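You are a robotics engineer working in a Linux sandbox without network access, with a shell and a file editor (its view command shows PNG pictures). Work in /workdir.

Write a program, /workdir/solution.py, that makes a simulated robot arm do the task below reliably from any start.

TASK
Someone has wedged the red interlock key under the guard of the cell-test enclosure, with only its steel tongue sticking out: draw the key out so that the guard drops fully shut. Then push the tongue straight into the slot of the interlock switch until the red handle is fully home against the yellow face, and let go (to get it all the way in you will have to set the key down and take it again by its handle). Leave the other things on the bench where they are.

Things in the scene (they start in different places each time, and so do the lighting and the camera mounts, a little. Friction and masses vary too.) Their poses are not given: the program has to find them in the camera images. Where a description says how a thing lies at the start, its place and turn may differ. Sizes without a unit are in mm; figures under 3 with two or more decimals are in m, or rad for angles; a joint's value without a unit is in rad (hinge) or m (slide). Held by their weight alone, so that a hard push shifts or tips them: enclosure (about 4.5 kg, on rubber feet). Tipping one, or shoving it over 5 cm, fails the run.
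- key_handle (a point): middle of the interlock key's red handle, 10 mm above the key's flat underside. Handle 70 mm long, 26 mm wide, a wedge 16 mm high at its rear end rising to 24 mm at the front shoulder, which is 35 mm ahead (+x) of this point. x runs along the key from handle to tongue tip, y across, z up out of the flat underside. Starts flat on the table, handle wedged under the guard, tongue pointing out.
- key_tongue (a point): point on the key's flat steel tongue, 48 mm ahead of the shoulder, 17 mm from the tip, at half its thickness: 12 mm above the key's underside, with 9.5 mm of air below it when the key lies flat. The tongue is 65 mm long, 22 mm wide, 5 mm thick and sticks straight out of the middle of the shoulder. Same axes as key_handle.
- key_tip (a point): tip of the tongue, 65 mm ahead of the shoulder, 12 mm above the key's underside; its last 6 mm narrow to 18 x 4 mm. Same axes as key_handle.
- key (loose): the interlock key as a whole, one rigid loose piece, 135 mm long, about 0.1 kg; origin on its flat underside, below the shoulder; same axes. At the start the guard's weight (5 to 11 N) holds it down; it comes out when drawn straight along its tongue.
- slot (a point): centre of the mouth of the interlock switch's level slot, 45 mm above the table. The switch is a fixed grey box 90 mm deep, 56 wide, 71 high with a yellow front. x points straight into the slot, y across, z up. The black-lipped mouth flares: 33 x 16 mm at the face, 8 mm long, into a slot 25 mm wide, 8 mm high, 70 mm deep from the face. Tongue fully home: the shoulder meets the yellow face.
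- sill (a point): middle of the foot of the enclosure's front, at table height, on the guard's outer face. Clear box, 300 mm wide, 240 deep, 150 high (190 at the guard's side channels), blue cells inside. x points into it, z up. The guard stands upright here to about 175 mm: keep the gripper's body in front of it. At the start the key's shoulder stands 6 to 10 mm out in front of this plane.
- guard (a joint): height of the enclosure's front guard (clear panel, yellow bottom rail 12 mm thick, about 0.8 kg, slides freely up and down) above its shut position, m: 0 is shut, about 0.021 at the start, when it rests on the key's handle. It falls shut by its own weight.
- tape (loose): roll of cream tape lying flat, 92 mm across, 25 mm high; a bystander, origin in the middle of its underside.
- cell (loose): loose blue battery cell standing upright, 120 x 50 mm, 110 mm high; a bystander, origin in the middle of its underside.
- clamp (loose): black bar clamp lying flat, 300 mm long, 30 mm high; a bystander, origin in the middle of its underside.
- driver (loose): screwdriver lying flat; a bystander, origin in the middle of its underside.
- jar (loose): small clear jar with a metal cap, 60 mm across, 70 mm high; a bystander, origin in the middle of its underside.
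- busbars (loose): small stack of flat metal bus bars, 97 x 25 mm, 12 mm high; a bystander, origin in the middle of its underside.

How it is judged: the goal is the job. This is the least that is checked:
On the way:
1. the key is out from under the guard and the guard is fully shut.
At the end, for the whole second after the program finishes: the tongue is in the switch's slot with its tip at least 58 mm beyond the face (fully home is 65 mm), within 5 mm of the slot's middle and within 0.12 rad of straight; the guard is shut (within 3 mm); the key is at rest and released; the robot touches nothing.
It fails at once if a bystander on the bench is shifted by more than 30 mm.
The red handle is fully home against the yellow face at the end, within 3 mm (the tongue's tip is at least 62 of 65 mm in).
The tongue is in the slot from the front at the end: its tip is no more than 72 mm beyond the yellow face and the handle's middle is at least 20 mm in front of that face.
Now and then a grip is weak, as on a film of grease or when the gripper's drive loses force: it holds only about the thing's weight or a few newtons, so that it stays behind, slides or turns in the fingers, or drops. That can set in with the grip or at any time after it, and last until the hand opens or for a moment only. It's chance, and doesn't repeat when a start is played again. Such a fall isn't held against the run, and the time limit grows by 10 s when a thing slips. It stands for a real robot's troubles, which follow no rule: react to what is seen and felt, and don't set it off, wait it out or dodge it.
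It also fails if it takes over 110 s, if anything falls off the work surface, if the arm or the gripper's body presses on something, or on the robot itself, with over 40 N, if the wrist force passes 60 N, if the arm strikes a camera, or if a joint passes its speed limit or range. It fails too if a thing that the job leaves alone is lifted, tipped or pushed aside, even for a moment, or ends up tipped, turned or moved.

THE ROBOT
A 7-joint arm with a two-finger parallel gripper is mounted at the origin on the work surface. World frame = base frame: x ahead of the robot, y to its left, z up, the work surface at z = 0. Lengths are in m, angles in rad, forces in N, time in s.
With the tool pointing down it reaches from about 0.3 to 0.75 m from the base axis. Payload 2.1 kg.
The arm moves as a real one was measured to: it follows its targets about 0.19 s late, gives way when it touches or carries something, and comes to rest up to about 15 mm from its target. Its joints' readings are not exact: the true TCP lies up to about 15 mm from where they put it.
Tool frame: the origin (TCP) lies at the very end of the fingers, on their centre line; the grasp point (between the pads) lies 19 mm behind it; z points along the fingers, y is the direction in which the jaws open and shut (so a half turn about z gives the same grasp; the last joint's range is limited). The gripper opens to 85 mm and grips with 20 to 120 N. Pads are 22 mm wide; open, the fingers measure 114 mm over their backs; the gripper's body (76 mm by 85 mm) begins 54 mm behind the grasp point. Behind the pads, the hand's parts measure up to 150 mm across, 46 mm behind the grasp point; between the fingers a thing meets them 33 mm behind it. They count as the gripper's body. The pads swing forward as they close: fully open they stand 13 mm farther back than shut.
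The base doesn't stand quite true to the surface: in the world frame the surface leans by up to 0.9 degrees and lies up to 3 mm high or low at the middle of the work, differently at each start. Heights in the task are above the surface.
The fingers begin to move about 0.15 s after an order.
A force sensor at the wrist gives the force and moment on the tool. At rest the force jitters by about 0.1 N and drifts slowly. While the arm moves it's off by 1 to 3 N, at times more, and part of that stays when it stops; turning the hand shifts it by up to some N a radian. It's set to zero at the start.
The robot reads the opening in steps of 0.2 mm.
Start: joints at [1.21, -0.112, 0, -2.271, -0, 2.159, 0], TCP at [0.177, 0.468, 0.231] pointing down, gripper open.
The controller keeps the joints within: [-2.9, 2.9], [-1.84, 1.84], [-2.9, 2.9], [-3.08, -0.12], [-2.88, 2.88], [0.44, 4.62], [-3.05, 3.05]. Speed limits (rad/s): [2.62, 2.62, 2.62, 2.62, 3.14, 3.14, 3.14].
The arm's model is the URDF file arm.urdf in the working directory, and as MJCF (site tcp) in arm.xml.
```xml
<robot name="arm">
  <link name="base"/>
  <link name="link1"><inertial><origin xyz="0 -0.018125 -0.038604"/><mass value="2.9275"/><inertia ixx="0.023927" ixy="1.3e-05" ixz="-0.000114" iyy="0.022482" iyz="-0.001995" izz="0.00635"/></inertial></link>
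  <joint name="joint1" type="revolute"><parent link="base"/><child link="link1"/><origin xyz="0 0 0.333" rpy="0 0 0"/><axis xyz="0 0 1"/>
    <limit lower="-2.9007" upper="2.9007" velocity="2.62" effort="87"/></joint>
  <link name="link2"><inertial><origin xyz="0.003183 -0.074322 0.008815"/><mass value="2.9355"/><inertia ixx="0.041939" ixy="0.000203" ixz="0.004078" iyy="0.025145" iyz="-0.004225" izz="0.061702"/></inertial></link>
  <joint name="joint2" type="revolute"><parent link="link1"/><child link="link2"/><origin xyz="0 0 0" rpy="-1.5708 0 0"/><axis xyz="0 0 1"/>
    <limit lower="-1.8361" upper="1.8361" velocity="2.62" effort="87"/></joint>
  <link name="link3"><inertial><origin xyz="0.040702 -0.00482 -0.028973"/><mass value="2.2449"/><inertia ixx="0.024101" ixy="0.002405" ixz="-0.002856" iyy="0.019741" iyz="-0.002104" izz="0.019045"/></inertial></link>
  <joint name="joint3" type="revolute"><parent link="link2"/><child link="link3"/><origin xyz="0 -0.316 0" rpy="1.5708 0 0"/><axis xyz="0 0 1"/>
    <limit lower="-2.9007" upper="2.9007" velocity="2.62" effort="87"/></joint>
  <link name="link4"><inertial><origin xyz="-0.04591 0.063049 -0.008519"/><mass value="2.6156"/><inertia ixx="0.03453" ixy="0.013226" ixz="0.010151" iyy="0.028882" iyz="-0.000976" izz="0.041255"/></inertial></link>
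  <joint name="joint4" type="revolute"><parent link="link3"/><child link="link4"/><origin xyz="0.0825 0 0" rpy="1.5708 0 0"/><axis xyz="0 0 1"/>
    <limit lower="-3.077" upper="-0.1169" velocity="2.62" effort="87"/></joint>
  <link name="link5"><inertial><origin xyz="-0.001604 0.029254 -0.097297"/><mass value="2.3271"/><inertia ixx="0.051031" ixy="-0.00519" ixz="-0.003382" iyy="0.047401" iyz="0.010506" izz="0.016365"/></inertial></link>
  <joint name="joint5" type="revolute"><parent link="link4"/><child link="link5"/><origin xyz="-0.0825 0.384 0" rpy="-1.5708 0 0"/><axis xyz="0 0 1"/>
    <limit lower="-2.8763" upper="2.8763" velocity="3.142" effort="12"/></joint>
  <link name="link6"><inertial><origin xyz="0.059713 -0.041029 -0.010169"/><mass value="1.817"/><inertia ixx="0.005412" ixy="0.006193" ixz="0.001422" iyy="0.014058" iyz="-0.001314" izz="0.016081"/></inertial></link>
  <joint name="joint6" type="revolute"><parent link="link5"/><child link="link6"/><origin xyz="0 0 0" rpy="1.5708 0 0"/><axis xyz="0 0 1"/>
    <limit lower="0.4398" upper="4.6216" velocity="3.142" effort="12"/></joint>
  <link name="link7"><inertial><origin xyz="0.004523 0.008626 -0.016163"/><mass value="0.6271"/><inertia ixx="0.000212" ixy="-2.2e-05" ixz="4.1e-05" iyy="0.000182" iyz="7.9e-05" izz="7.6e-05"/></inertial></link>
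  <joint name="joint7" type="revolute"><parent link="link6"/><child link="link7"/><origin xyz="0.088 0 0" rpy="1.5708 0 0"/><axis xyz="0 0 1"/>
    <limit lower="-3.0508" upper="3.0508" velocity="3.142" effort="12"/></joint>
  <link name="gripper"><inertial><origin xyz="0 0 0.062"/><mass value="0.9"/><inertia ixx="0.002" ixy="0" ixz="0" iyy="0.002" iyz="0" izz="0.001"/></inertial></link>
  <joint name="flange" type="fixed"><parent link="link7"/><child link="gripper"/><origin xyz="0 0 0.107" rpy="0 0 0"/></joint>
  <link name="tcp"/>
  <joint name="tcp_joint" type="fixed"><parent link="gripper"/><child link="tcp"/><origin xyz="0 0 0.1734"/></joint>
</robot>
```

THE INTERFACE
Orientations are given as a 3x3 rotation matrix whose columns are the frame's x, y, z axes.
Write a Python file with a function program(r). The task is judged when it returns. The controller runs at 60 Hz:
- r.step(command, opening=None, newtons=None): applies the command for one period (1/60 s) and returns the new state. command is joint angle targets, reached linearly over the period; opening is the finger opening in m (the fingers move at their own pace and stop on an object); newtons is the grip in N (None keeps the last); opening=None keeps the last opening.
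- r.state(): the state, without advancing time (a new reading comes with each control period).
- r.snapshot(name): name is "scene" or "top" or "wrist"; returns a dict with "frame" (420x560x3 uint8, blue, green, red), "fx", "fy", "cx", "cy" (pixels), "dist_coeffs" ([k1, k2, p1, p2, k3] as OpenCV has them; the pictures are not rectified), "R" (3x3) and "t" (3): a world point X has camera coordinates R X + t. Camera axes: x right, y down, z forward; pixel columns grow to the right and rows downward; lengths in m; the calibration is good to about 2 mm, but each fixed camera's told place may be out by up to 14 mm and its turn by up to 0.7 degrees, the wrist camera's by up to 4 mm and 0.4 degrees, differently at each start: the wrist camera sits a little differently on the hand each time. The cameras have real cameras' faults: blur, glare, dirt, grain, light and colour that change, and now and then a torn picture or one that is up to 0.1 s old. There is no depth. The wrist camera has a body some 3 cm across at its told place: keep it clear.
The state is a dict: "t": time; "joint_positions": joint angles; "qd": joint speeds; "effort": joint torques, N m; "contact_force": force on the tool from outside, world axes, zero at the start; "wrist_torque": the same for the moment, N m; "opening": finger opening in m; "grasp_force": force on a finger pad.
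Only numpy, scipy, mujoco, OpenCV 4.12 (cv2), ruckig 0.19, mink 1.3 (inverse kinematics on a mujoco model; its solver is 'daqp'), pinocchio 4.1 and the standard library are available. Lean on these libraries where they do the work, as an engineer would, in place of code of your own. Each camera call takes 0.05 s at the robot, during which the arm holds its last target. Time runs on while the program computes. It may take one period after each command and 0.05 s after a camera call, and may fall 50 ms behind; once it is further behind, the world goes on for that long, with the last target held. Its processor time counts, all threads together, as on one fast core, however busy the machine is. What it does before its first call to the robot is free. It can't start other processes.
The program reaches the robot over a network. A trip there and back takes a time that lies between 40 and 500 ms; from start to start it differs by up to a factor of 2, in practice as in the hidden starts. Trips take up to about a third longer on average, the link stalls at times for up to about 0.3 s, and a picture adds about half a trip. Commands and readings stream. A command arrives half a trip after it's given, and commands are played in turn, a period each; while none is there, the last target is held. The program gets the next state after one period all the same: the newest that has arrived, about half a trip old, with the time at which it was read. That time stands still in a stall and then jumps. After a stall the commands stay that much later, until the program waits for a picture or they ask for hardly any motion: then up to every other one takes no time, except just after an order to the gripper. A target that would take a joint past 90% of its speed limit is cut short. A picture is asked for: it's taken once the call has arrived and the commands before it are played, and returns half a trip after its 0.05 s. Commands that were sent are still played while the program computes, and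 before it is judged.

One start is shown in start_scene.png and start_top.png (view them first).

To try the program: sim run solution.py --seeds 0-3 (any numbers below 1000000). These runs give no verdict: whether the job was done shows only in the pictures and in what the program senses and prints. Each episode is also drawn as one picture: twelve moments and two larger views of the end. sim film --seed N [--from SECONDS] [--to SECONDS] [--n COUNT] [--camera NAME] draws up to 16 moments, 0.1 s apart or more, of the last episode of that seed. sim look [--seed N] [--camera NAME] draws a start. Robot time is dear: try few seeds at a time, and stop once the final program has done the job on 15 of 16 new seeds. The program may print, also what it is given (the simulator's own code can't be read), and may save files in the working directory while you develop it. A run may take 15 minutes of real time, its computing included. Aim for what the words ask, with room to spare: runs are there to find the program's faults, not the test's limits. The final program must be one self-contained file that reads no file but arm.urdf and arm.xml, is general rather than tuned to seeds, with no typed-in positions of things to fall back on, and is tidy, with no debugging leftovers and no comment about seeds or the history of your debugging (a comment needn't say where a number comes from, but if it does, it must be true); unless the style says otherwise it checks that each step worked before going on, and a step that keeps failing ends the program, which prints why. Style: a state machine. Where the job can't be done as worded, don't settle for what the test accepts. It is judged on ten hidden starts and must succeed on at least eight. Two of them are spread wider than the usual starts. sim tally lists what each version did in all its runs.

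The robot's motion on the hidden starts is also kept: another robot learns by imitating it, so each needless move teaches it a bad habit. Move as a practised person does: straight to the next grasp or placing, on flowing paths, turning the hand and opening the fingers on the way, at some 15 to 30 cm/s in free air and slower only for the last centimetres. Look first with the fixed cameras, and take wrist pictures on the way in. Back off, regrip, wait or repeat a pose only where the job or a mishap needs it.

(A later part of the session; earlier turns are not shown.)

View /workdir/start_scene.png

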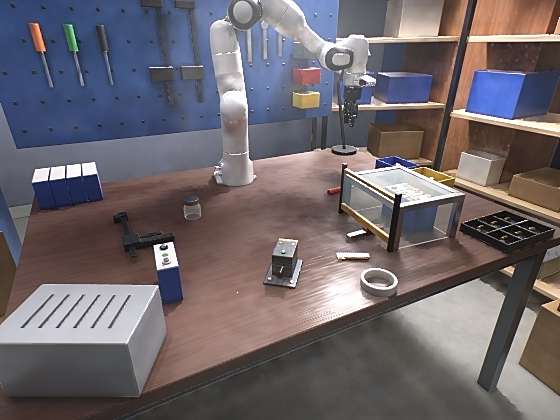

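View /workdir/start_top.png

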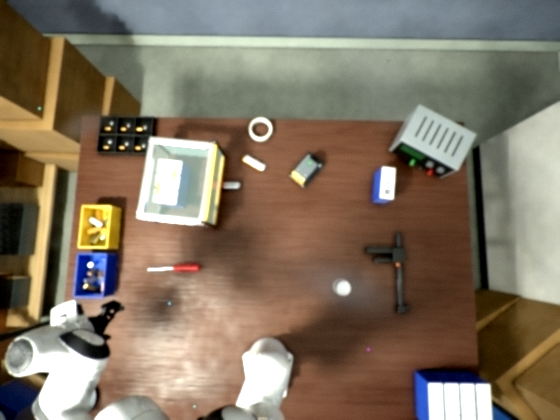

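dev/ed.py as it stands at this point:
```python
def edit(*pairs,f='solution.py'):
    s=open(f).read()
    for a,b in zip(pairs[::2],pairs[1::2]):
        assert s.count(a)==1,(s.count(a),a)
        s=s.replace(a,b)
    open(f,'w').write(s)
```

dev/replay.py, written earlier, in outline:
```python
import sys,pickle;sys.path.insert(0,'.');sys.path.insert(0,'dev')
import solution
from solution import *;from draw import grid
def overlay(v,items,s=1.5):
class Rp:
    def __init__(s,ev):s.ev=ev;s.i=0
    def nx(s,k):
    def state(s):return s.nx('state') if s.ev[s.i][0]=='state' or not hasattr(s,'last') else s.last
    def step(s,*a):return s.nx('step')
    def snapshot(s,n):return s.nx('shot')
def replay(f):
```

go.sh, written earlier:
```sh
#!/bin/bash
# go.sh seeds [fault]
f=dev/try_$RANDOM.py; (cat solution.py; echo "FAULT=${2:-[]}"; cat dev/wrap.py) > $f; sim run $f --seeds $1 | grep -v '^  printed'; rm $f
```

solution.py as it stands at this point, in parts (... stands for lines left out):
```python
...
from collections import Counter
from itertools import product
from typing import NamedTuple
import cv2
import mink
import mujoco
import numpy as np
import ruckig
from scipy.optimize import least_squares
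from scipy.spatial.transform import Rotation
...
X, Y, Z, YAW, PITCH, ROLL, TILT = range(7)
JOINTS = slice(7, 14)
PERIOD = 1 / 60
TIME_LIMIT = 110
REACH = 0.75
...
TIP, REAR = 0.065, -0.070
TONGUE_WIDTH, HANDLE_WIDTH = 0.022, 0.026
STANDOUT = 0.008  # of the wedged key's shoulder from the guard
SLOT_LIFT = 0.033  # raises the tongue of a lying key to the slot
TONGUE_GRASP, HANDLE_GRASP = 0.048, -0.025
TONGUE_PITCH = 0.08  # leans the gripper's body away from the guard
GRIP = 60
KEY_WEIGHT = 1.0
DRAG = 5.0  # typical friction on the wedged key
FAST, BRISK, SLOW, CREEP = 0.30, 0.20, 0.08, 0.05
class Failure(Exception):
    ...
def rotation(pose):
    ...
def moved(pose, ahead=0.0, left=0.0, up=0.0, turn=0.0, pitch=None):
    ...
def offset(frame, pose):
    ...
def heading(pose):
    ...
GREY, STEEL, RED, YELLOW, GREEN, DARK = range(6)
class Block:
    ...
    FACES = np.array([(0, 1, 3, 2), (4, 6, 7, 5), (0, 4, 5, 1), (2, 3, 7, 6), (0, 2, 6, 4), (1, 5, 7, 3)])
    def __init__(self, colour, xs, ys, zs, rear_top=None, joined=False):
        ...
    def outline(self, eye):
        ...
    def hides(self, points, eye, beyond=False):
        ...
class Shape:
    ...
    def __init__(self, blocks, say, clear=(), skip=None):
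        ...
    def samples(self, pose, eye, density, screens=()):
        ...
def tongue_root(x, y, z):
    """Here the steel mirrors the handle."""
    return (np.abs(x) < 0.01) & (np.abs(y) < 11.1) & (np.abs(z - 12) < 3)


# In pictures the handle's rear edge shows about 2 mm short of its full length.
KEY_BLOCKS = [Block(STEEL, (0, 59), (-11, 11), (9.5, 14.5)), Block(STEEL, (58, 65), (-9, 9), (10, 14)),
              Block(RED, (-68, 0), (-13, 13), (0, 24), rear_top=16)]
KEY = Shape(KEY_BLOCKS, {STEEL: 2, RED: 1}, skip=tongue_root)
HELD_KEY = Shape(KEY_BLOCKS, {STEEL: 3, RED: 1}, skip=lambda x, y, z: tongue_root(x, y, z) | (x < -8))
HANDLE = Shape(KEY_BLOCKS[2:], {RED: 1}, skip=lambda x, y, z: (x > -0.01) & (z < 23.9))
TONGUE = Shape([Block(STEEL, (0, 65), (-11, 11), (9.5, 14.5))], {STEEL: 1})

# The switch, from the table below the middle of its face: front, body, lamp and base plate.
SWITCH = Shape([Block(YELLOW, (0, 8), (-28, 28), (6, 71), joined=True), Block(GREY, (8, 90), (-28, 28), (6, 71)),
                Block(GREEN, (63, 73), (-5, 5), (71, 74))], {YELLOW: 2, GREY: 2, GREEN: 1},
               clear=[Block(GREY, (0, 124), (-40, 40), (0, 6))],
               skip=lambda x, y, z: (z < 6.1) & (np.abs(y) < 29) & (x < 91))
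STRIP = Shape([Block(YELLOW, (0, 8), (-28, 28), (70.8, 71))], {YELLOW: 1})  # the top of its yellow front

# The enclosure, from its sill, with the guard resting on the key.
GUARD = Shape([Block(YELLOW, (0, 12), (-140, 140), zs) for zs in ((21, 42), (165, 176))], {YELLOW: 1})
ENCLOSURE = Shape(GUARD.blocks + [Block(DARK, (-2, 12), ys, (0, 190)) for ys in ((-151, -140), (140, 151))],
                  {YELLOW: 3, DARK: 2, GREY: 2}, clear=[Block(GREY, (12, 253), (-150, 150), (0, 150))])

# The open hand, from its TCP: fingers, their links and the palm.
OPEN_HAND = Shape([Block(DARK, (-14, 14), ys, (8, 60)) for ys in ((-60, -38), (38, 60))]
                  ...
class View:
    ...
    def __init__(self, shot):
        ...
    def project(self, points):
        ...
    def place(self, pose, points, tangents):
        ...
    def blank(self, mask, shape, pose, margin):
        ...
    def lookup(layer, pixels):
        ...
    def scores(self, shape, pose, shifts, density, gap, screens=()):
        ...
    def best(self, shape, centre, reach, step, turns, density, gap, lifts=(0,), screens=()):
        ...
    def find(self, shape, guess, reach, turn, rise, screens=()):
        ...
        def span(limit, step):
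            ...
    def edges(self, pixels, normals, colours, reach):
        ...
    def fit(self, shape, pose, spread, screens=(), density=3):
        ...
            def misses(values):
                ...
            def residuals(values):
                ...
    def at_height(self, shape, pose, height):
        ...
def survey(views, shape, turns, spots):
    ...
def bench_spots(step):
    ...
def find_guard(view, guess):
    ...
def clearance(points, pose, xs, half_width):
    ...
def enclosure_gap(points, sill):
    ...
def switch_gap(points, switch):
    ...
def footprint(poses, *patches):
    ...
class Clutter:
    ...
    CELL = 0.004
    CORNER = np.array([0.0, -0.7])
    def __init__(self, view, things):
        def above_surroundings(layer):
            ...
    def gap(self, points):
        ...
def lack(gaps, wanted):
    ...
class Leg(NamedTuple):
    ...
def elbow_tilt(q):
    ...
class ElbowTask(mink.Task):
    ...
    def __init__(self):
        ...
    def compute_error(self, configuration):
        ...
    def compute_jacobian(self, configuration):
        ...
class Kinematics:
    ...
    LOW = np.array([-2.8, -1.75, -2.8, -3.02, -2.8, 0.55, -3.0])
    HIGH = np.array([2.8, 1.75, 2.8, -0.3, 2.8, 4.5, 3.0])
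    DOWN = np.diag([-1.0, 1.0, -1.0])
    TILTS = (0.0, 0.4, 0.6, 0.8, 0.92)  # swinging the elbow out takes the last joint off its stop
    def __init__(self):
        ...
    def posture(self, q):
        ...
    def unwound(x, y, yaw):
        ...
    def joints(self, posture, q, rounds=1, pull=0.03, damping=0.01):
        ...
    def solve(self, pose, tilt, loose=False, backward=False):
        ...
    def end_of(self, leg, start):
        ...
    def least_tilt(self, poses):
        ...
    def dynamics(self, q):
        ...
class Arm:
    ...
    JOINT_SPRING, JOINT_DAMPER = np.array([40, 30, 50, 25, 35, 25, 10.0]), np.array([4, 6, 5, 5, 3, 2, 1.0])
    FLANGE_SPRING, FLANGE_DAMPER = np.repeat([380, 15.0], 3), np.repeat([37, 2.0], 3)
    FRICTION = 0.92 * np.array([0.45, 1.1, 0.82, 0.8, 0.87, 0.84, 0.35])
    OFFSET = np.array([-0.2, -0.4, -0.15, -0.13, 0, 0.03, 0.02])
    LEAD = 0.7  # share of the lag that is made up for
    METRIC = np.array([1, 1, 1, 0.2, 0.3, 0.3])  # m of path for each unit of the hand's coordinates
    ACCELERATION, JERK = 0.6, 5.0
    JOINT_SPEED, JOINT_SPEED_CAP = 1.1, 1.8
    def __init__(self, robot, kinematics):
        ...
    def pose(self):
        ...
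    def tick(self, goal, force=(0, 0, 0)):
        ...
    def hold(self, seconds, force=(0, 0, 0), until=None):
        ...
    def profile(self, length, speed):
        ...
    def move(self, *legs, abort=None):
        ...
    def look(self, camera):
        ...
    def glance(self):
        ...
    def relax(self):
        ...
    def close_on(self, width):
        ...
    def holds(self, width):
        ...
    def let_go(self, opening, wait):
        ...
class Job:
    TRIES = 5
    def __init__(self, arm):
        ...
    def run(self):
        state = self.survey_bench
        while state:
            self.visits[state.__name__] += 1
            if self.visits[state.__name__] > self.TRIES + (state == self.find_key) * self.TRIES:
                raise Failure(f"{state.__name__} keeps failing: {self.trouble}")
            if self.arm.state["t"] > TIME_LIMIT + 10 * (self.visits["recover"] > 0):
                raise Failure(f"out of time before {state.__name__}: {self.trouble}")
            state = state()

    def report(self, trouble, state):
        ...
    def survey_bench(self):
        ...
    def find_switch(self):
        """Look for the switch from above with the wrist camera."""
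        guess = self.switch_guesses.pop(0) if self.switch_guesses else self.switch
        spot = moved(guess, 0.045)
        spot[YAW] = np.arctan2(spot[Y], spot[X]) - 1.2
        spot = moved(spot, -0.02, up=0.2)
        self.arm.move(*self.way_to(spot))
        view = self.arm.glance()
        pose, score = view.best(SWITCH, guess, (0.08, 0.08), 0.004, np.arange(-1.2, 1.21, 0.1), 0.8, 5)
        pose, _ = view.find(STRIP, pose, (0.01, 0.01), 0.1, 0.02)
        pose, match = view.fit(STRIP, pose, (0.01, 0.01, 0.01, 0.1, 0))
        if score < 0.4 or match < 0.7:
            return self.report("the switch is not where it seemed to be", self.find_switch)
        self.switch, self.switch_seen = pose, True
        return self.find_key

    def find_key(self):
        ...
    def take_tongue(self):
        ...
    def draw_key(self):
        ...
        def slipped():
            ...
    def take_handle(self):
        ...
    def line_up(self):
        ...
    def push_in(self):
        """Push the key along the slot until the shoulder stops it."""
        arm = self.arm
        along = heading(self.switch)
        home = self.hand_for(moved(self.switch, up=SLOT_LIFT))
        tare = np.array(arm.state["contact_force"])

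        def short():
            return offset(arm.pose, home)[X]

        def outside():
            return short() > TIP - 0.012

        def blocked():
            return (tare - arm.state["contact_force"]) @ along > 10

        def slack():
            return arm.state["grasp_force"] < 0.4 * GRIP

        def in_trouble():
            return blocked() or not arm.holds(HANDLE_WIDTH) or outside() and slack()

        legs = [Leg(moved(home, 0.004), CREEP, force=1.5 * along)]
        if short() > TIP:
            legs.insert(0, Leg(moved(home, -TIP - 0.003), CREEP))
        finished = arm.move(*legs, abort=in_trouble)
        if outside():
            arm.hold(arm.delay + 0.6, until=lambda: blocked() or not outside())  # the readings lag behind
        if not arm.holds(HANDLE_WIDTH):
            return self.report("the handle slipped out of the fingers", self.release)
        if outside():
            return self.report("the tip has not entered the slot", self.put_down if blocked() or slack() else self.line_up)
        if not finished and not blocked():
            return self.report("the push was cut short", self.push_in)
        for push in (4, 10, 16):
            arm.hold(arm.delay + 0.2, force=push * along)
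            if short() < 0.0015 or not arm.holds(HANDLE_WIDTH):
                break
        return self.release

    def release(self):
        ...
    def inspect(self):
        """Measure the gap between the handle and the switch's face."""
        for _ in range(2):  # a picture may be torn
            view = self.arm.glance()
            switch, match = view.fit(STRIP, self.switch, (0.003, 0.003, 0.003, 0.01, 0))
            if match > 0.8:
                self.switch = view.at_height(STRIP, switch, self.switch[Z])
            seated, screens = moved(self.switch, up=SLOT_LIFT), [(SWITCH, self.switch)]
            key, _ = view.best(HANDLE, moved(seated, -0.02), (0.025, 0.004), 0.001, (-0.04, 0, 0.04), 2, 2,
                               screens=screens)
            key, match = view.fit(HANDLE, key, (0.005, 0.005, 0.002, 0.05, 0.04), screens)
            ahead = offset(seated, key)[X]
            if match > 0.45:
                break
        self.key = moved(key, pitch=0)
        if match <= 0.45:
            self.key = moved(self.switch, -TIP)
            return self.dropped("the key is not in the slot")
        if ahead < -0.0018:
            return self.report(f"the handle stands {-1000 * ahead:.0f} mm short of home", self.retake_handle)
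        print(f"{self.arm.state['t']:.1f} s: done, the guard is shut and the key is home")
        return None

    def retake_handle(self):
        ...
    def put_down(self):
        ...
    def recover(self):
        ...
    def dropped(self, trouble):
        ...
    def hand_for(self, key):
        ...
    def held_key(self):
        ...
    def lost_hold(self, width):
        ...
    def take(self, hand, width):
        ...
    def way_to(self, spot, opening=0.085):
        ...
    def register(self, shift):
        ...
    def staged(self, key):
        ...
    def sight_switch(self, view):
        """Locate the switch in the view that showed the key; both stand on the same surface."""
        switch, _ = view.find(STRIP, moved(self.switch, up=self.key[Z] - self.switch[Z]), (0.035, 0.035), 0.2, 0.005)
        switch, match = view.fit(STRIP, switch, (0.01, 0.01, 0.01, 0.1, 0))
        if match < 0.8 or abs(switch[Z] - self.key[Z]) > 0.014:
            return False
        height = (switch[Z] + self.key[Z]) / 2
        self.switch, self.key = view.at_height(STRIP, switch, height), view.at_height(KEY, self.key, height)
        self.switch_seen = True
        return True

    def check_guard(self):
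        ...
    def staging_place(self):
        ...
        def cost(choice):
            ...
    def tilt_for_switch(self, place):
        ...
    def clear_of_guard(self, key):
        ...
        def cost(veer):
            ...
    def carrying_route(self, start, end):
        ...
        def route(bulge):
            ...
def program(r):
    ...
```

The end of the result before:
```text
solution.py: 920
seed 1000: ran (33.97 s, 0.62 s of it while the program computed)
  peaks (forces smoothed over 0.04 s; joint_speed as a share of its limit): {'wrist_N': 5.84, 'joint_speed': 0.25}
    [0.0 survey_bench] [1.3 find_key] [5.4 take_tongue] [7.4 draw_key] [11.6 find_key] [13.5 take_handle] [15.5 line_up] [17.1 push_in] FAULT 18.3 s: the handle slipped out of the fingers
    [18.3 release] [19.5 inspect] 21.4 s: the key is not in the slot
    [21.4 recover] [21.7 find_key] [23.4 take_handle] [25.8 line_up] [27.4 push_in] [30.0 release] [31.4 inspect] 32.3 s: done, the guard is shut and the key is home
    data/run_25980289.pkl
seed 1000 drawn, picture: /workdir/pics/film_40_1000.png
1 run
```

```bash
cd /workdir && python - <<'EOF'
import sys;sys.path.insert(0,'dev')
from ed import edit
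edit('''            return self.report("the tip has not entered the slot", self.put_down if blocked() or slack() else self.line_up)
''','''            remedy = self.put_down if blocked() or slack() else self.line_up
            return self.report("the tip has not entered the slot", remedy)
''')
EOF
awk 'length>120{print FILENAME": "FNR}' solution.py; sim run solution.py --seeds 1004-1007; sim run solution.py --seeds 1008-1011
```

```text
seed 1004: ran (55.68 s, 0.5 s of it while the program computed)
  peaks (forces smoothed over 0.04 s; joint_speed as a share of its limit): {'wrist_N': 19.89, 'joint_speed': 0.3}
  printed:
    13.0 s: the switch is not in view
    27.3 s: the handle stands 5 mm short of home
    32.5 s: the handle stands 5 mm short of home
    39.0 s: the handle stands 5 mm short of home
    45.5 s: the handle stands 6 mm short of home
    52.0 s: the handle stands 5 mm short of home
    giving up: push_in keeps failing: the handle stands 5 mm short of home
seed 1005: ran (22.59 s, 0.41 s of it while the program computed)
  peaks (forces smoothed over 0.04 s; joint_speed as a share of its limit): {'wrist_N': 11.26, 'joint_speed': 0.38}
  printed:
    21.1 s: done, the guard is shut and the key is home
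seed 1006: ran (20.52 s, 0.26 s of it while the program computed)
  peaks (forces smoothed over 0.04 s; joint_speed as a share of its limit): {'wrist_N': 5.8, 'joint_speed': 0.3}
  printed:
    19.1 s: done, the guard is shut and the key is home
seed 1007: ran (24.47 s, 0.42 s of it while the program computed)
  peaks (forces smoothed over 0.04 s; joint_speed as a share of its limit): {'wrist_N': 7.54, 'joint_speed': 0.29}
  printed:
    22.9 s: done, the guard is shut and the key is home
seed 1004 drawn, picture: /workdir/pics/film_44_1004.png
seed 1005 drawn, picture: /workdir/pics/film_44_1005.png
seed 1006 drawn, picture: /workdir/pics/film_44_1006.png
seed 1007 drawn, picture: /workdir/pics/film_44_1007.png
4 run
seed 1008: ran (28.47 s, 0.63 s of it while the program computed)
  peaks (forces smoothed over 0.04 s; joint_speed as a share of its limit): {'wrist_N': 6.81, 'joint_speed': 0.35}
  printed:
    8.7 s: the tongue slipped out of the fingers
    26.9 s: done, the guard is shut and the key is home
seed 1009: ran (21.18 s, 0.44 s of it while the program computed)
  peaks (forces smoothed over 0.04 s; joint_speed as a share of its limit): {'wrist_N': 14.28, 'joint_speed': 0.41}
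  printed:
    19.8 s: done, the guard is shut and the key is home
seed 1010: ran (22.8 s, 0.59 s of it while the program computed)
  peaks (forces smoothed over 0.04 s; joint_speed as a share of its limit): {'wrist_N': 6.61, 'joint_speed': 0.31}
  printed:
    21.3 s: done, the guard is shut and the key is home
seed 1011: ran (32.83 s, 0.62 s of it while the program computed)
  peaks (forces smoothed over 0.04 s; joint_speed as a share of its limit): {'wrist_N': 6.52, 'joint_speed': 0.29}
  printed:
    7.6 s: the tongue slipped out of the fingers
    12.4 s: the tongue slipped out of the fingers
    31.4 s: done, the guard is shut and the key is home
seed 1008 drawn, picture: /workdir/pics/film_48_1008.png
seed 1009 drawn, picture: /workdir/pics/film_48_1009.png
seed 1010 drawn, picture: /workdir/pics/film_48_1010.png
seed 1011 drawn, picture: /workdir/pics/film_48_1011.png
4 run
```

View /workdir/pics/film_44_1004.png

```bash
cd /workdir && bash dev/go.sh 1004 | cut -c1-300; f=$(ls -t data/run_*.pkl | head -1); cp solution.py /tmp/s.py; python dev/replay.py $f
```

View /workdir/pics/z.png

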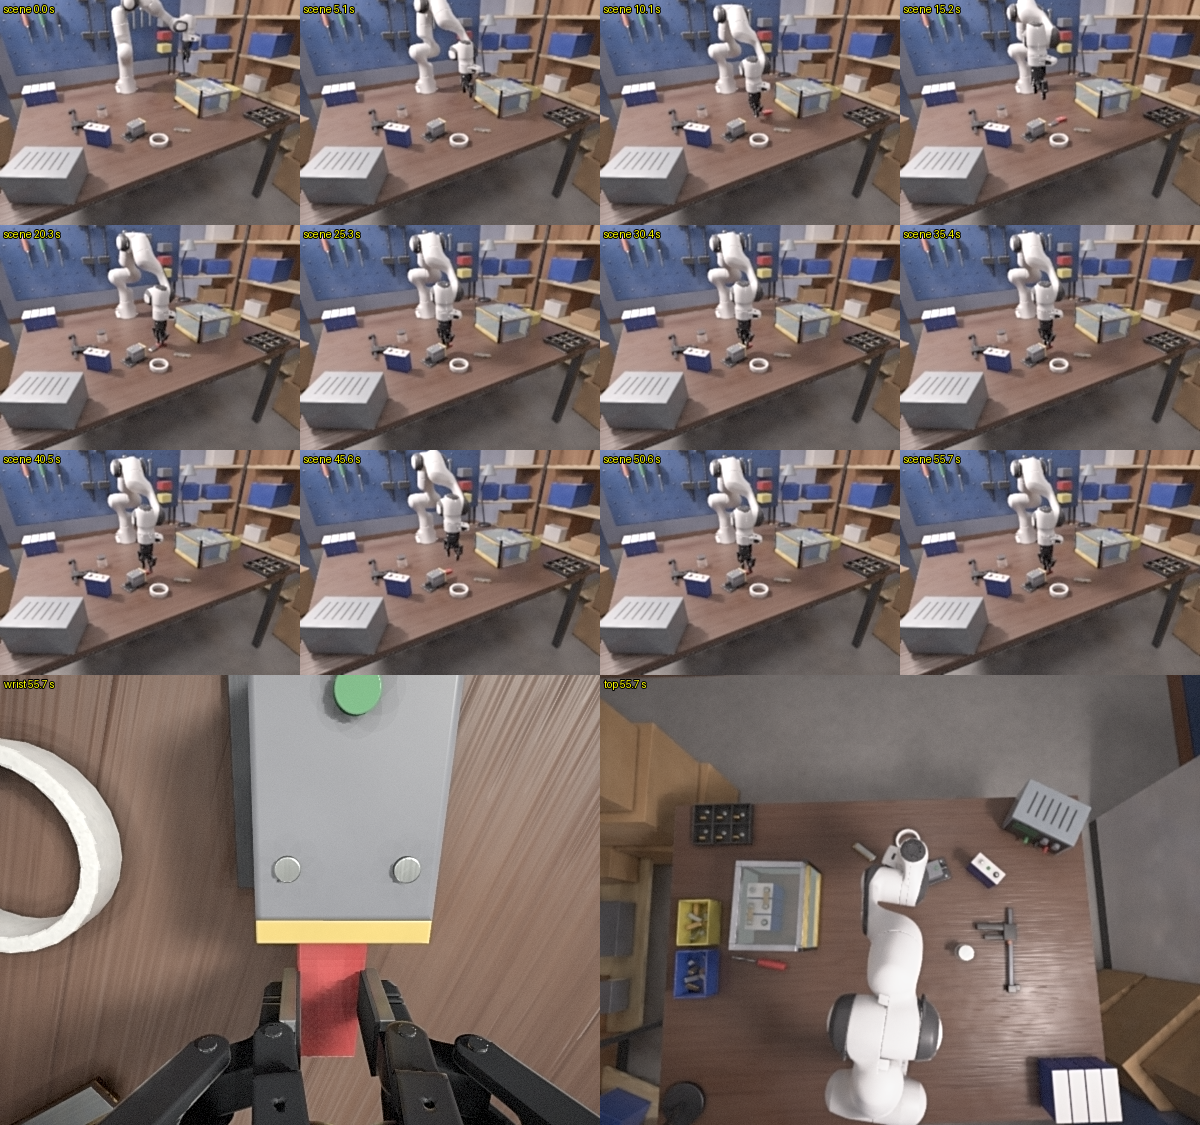

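```text
seed 1004: ran (62.58 s, 0.57 s of it while the program computed)
  peaks (forces smoothed over 0.04 s; joint_speed as a share of its limit): {'wrist_N': 19.84, 'joint_speed': 0.3}
    [0.0 survey_bench] [1.2 find_key] [5.1 take_tongue] [7.2 draw_key] [11.0 find_key] 12.9 s: the switch is not in view
    [12.9 find_switch] [15.2 find_key] [17.5 take_handle] [19.6 line_up] 21.2 s: the handle slipped out of the fingers
    [21.2 recover] [21.5 find_key] [23.3 take_handle] [25.8 line_up] [27.4 push_in] [31.0 release] [32.5 inspect] 33.3 s: the handle stands 5 mm short of home
    [33.3 retake_handle] [35.3 push_in] [37.6 release] [38.9 inspect] 39.8 s: the handle stands 5 mm short of home
    [39.8 retake_handle] [41.7 push_in] [44.0 release] [45.3 inspect] 46.2 s: the handle stands 5 mm short of home
    [46.2 retake_handle] [48.2 push_in] [50.5 release] [51.9 inspect] 52.7 s: the handle stands 5 mm short of home
    [52.7 retake_handle] [54.7 push_in] [56.3 release] [57.7 inspect] 58.7 s: the handle stands 6 mm short of home
    [58.7 retake_handle] giving up: push_in keeps failing: the handle stands 6 mm short of home
    data/run_26655051.pkl
seed 1004 drawn, picture: /workdir/pics/film_49_1004.png
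1 run
data/run_26655051.pkl
12.9 s: the switch is not in view
21.2 s: the handle slipped out of the fingers
33.3 s: the handle stands 5 mm short of home
39.8 s: the handle stands 5 mm short of home
46.2 s: the handle stands 5 mm short of home
52.7 s: the handle stands 5 mm short of home
58.7 s: the handle stands 6 mm short of home
giving up: push_in keeps failing: the handle stands 6 mm short of home
peak [-6.1078  2.1722 24.4186] 19.6167 take_handle
```

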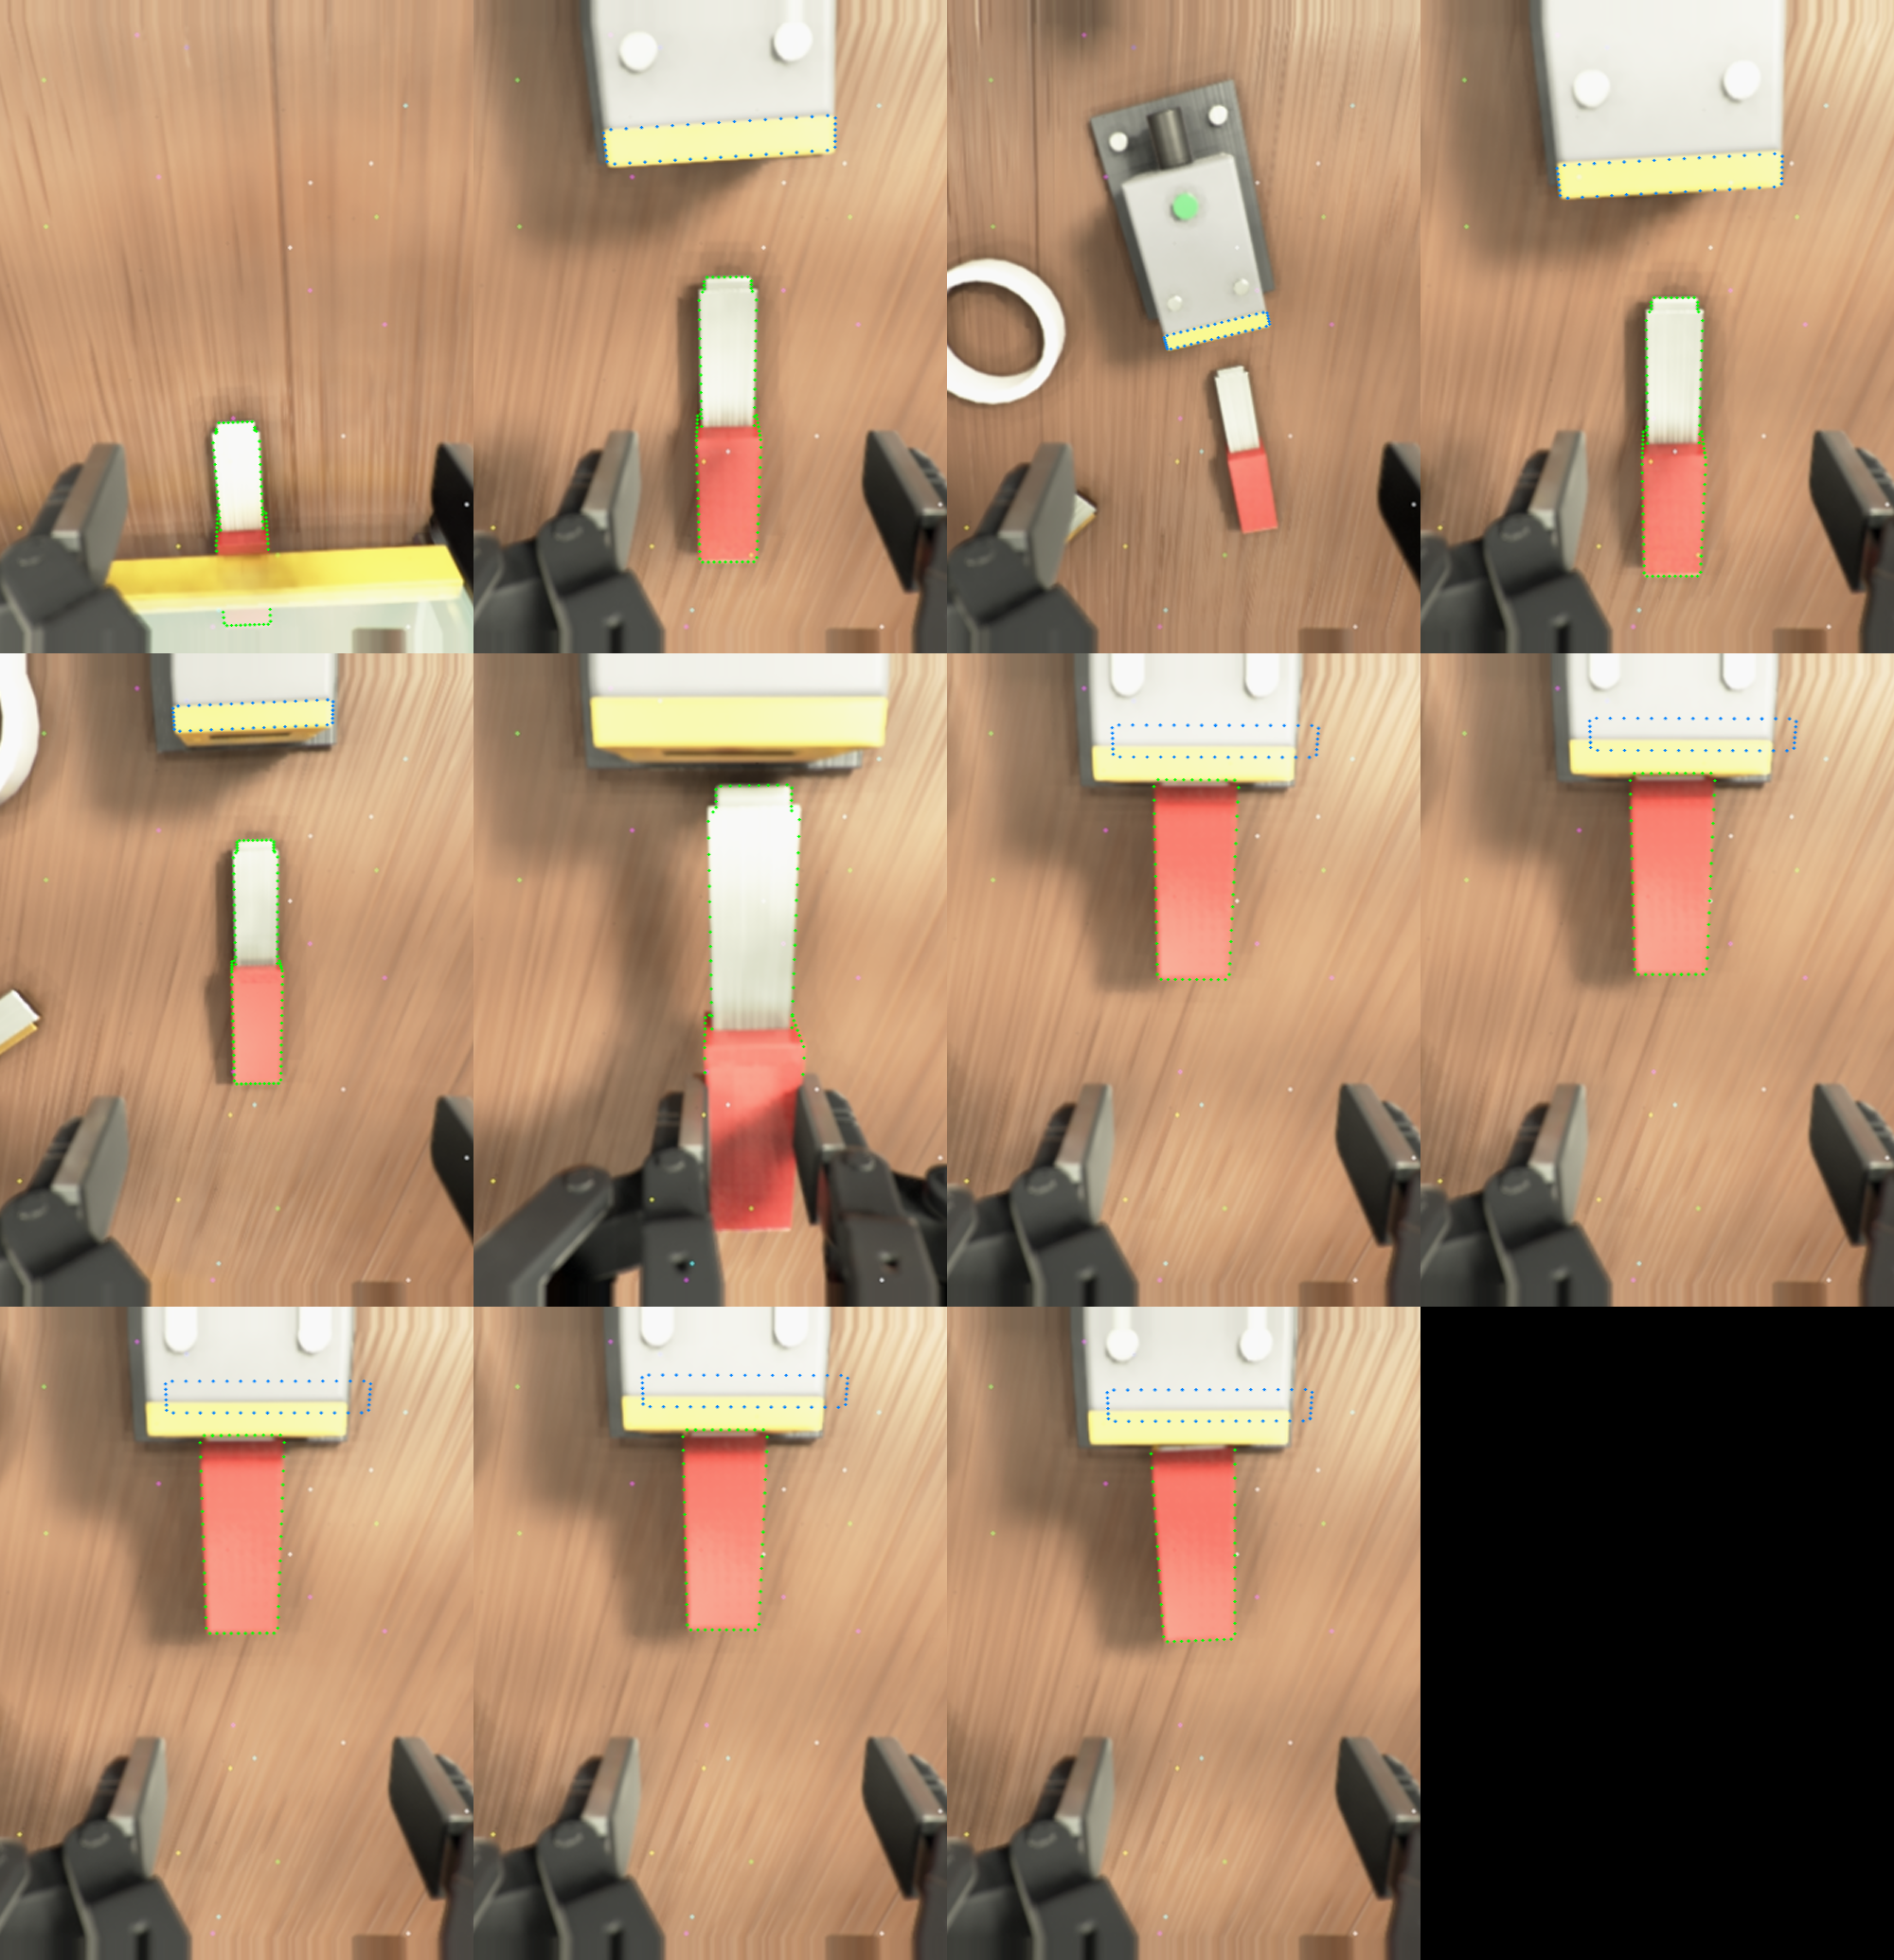

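```bash
cd /workdir && cat > dev/strip.py <<'EOF'
import sys,glob;sys.path.insert(0,'dev')
import replay;from replay import *
import io,contextlib
of=View.fit;R=[]
def fit(v,shape,pose,spread,screens=(),density=3):
    r=of(v,shape,pose,spread,screens,density)
    if shape is STRIP:
        P,T,C=shape.samples(r[0],v.eye,3);px,n=v.place(r[0],P,T);w,c=v.edges(px,n,C,2.5)
        side=np.where(np.abs(T[:,0])>np.abs(T[:,1]),np.where(P[:,1]>0,0,1),np.where(P[:,0]>.004,2,3))
        R.append('m %.2f z %.4f '%(r[1],r[0][2])+' '.join('%s %.1f/%.1f'%('LRBF'[s],w[side==s].mean(),c[side==s].mean()) for s in range(4)))
    return r
View.fit=fit
for f in sys.argv[1:]:
    R.clear()
    with contextlib.redirect_stdout(io.StringIO()):replay(f)
    print(f);print('\n'.join(R[:5]))
EOF
python dev/strip.py data/run_26655051.pkl data/run_25689761.pkl data/run_25645338.pkl data/run_25638745.pkl data/run_25980289.pkl
```

```text
data/run_26655051.pkl
m 0.63 z 0.0131 L 0.1/1.0 R -0.1/0.8 B 0.2/1.0 F 2.2/0.9
m 1.00 z 0.0139 L 0.1/1.0 R 0.1/1.0 B 0.5/1.0 F 0.6/1.0
m 0.63 z 0.0125 L 0.1/1.0 R 0.0/1.0 B 2.0/0.9 F 0.4/1.0
m 0.70 z 0.0149 L 0.1/1.0 R 0.0/0.8 B 0.1/1.0 F 1.9/0.5
m 0.00 z 0.0139 L 0.7/0.0 R -0.8/0.0 B -0.5/0.0 F -2.5/0.0
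data/run_25689761.pkl
m 1.00 z 0.0099 L -0.0/1.0 R 0.0/1.0 B 1.1/0.7 F 0.3/1.0
m 0.50 z 0.0107 L 0.0/0.9 R 0.1/1.0 B 1.7/0.3 F 1.3/0.6
data/run_25645338.pkl
m 1.00 z 0.0063 L 0.0/1.0 R 0.1/1.0 B 0.6/1.0 F 1.2/1.0
m 1.00 z 0.0064 L 0.1/1.0 R 0.1/1.0 B 0.4/1.0 F 1.0/1.0
data/run_25638745.pkl
m 1.00 z 0.0043 L 0.0/1.0 R -0.0/1.0 B 0.6/0.9 F 0.5/1.0
m 1.00 z 0.0044 L 0.1/1.0 R 0.0/1.0 B 0.9/0.7 F 0.4/0.9
data/run_25980289.pkl
m 1.00 z 0.0125 L 0.0/1.0 R 0.1/1.0 B 0.5/1.0 F 0.6/1.0
m 1.00 z 0.0125 L 0.2/1.0 R 0.2/1.0 B 0.6/1.0 F 0.7/1.0
m 1.00 z 0.0125 L 0.2/1.0 R 0.2/1.0 B 0.5/1.0 F 0.7/1.0
m 1.00 z 0.0127 L 0.1/1.0 R 0.1/1.0 B 0.3/1.0 F 0.4/1.0
m 1.00 z 0.0127 L 0.2/1.0 R 0.2/1.0 B 0.3/1.0 F 0.5/1.0
```

```bash
cd /workdir && python - <<'EOF'
import sys;sys.path.insert(0,'dev')
from ed import edit
edit('''STRIP = Shape([Block(YELLOW, (0, 8), (-28, 28), (70.8, 71))], {YELLOW: 1})  # the top of its yellow front
''','''# The top of its yellow front, which shows about half a millimetre thicker than it is.
STRIP = Shape([Block(YELLOW, (-0.25, 8.25), (-28, 28), (70.8, 71))], {YELLOW: 1})
''','if match < 0.8 or abs(switch[Z]','if match < 0.6 or abs(switch[Z]','if score < 0.4 or match < 0.7:','if score < 0.4 or match < 0.6:',
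'''            switch, match = view.fit(STRIP, self.switch, (0.003, 0.003, 0.003, 0.01, 0))
            if match > 0.8:
''','''            switch, _ = view.find(STRIP, self.switch, (0.012, 0.012), 0, 0)
            switch, match = view.fit(STRIP, switch, (0.003, 0.003, 0.003, 0.03, 0))
            if match > 0.6:
''',
'''    TRIES = 5
''','''    TRIES = 5
    SHARED = ("find_key", "push_in", "release", "inspect", "recover")  # on many paths, so allowed twice the tries
''','self.TRIES + (state == self.find_key) * self.TRIES','self.TRIES * (2 if state.__name__ in self.SHARED else 1)')
EOF
python dev/strip.py data/run_26655051.pkl data/run_25689761.pkl data/run_25645338.pkl data/run_25638745.pkl data/run_25980289.pkl data/run_2{26,32,34,35}*.pkl;  for f in data/run_*.pkl; do python dev/replay.py $f | grep -E 'done|short|giving|not in' | tr '\n' ';'; echo; done
```

```text
data/run_26655051.pkl
m 1.00 z 0.0131 L 0.0/1.0 R -0.2/0.8 B 0.4/1.0 F 0.6/1.0
m 1.00 z 0.0139 L 0.1/1.0 R 0.1/1.0 B 0.2/1.0 F 0.3/1.0
m 1.00 z 0.0125 L 0.0/1.0 R -0.1/0.9 B 0.4/1.0 F 0.5/1.0
m 0.95 z 0.0150 L 0.1/1.0 R -0.0/0.9 B 0.2/1.0 F 0.7/0.7
m 1.00 z 0.0138 L 0.0/1.0 R -0.3/0.6 B 0.6/0.9 F 0.7/1.0
data/run_25689761.pkl
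m 1.00 z 0.0097 L 0.0/1.0 R 0.1/1.0 B 0.0/0.7 F 0.1/1.0
m 0.85 z 0.0107 L 0.0/0.9 R 0.1/1.0 B 0.3/0.4 F 1.3/0.6
data/run_25645338.pkl
m 1.00 z 0.0061 L 0.1/1.0 R 0.1/1.0 B 0.1/1.0 F 0.2/1.0
m 1.00 z 0.0062 L 0.2/1.0 R 0.2/1.0 B 0.1/1.0 F 0.2/1.0
data/run_25638745.pkl
m 1.00 z 0.0040 L 0.1/1.0 R 0.1/1.0 B -0.1/0.9 F -0.1/1.0
m 1.00 z 0.0041 L 0.1/1.0 R 0.1/1.0 B 0.0/0.8 F 0.0/0.9
data/run_25980289.pkl
m 1.00 z 0.0124 L 0.1/1.0 R 0.2/1.0 B -0.2/1.0 F -0.2/1.0
m 1.00 z 0.0124 L 0.2/1.0 R 0.3/1.0 B 0.0/1.0 F 0.1/1.0
m 1.00 z 0.0123 L 0.2/1.0 R 0.3/1.0 B 0.0/1.0 F 0.0/1.0
m 1.00 z 0.0123 L 0.2/1.0 R 0.2/1.0 B -0.2/1.0 F -0.1/1.0
m 1.00 z 0.0126 L 0.3/1.0 R 0.3/1.0 B -0.2/1.0 F -0.3/1.0
data/run_22676977.pkl
m 1.00 z 0.0021 L 0.2/1.0 R 0.2/1.0 B -0.4/1.0 F -0.5/1.0
m 0.90 z 0.0027 L 0.2/1.0 R 0.2/1.0 B -0.1/1.0 F 0.5/0.9
data/run_22677117.pkl
m 1.00 z 0.0110 L 0.1/1.0 R 0.1/1.0 B -0.0/1.0 F 0.1/1.0
m 0.87 z 0.0115 L 0.0/1.0 R 0.1/1.0 B 0.5/0.5 F 1.0/0.7
data/run_22680141.pkl
m 1.00 z 0.0066 L 0.2/1.0 R 0.1/1.0 B -0.1/1.0 F -0.0/1.0
m 0.94 z 0.0072 L 0.1/1.0 R 0.1/1.0 B 0.0/1.0 F 0.5/0.9
data/run_22692141.pkl
m 0.95 z 0.0057 L 0.2/1.0 R 1.2/0.9 B -0.1/1.0 F -0.0/1.0
m 1.00 z 0.0037 L 0.2/1.0 R 0.2/1.0 B -0.2/1.0 F -0.2/1.0
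m 1.00 z 0.0037 L 0.2/1.0 R 0.2/1.0 B 0.0/1.0 F 0.1/1.0
data/run_23210241.pkl
m 1.00 z 0.0043 L 0.2/1.0 R 0.2/1.0 B -0.4/1.0 F -0.4/1.0
m 1.00 z 0.0050 L 0.1/1.0 R 0.1/1.0 B 0.1/0.9 F 0.0/0.8
m 1.00 z 0.0052 L 0.1/1.0 R 0.1/1.0 B 0.1/0.8 F 0.3/1.0
data/run_23268676.pkl
m 1.00 z 0.0078 L 0.2/1.0 R 0.2/1.0 B -0.3/1.0 F -0.3/1.0
m 1.00 z 0.0087 L 0.1/1.0 R 0.1/1.0 B 0.3/1.0 F 0.7/1.0
m 0.97 z 0.0086 L 0.1/1.0 R 0.1/1.0 B 0.1/1.0 F 0.5/1.0
data/run_23423772.pkl
m 1.00 z 0.0082 L 0.2/1.0 R 0.2/1.0 B -0.4/1.0 F -0.4/1.0
m 0.95 z 0.0082 L 0.2/1.0 R 0.2/1.0 B -0.1/1.0 F 0.2/1.0
data/run_23500044.pkl
m 1.00 z 0.0087 L 0.1/1.0 R 0.1/1.0 B 0.2/1.0 F 0.3/1.0
m 1.00 z 0.0083 L 0.1/1.0 R 0.1/1.0 B 0.2/1.0 F 0.3/1.0
data/run_23599495.pkl
m 1.00 z 0.0048 L 0.1/1.0 R 0.1/1.0 B -0.0/0.9 F 0.0/1.0
m 1.00 z 0.0048 L 0.1/1.0 R 0.1/1.0 B -0.2/0.9 F -0.1/1.0
m 1.00 z 0.0078 L 0.1/1.0 R 0.0/0.9 B 0.0/0.7 F 0.1/1.0
m 1.00 z 0.0063 L 0.2/1.0 R 0.1/1.0 B -0.2/0.9 F -0.2/1.0
giving up: take_tongue keeps failing: the fingers missed the tongue;
23.0 s: done, the guard is shut and the key is home;
22.0 s: done, the guard is shut and the key is home;
23.3 s: done, the guard is shut and the key is home;
21.2 s: done, the guard is shut and the key is home;
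28.9 s: done, the guard is shut and the key is home;
giving up: take_tongue keeps failing: the fingers missed the tongue;
26.6 s: the handle stands 24 mm short of home;32.8 s: done, the guard is shut and the key is home;
25.4 s: done, the guard is shut and the key is home;
26.0 s: done, the guard is shut and the key is home;
24.6 s: done, the guard is shut and the key is home;
45.0 s: done, the guard is shut and the key is home;
16.7 s: the push was cut short;20.4 s: the key is not in the slot;30.4 s: done, the guard is shut and the key is home;
20.9 s: done, the guard is shut and the key is home;
25.1 s: done, the guard is shut and the key is home;
38.4 s: done, the guard is shut and the key is home;
20.9 s: done, the guard is shut and the key is home;
24.8 s: done, the guard is shut and the key is home;
28.1 s: done, the guard is shut and the key is home;
21.4 s: the key is not in the slot;32.3 s: done, the guard is shut and the key is home;
33.3 s: done, the guard is shut and the key is home;
```

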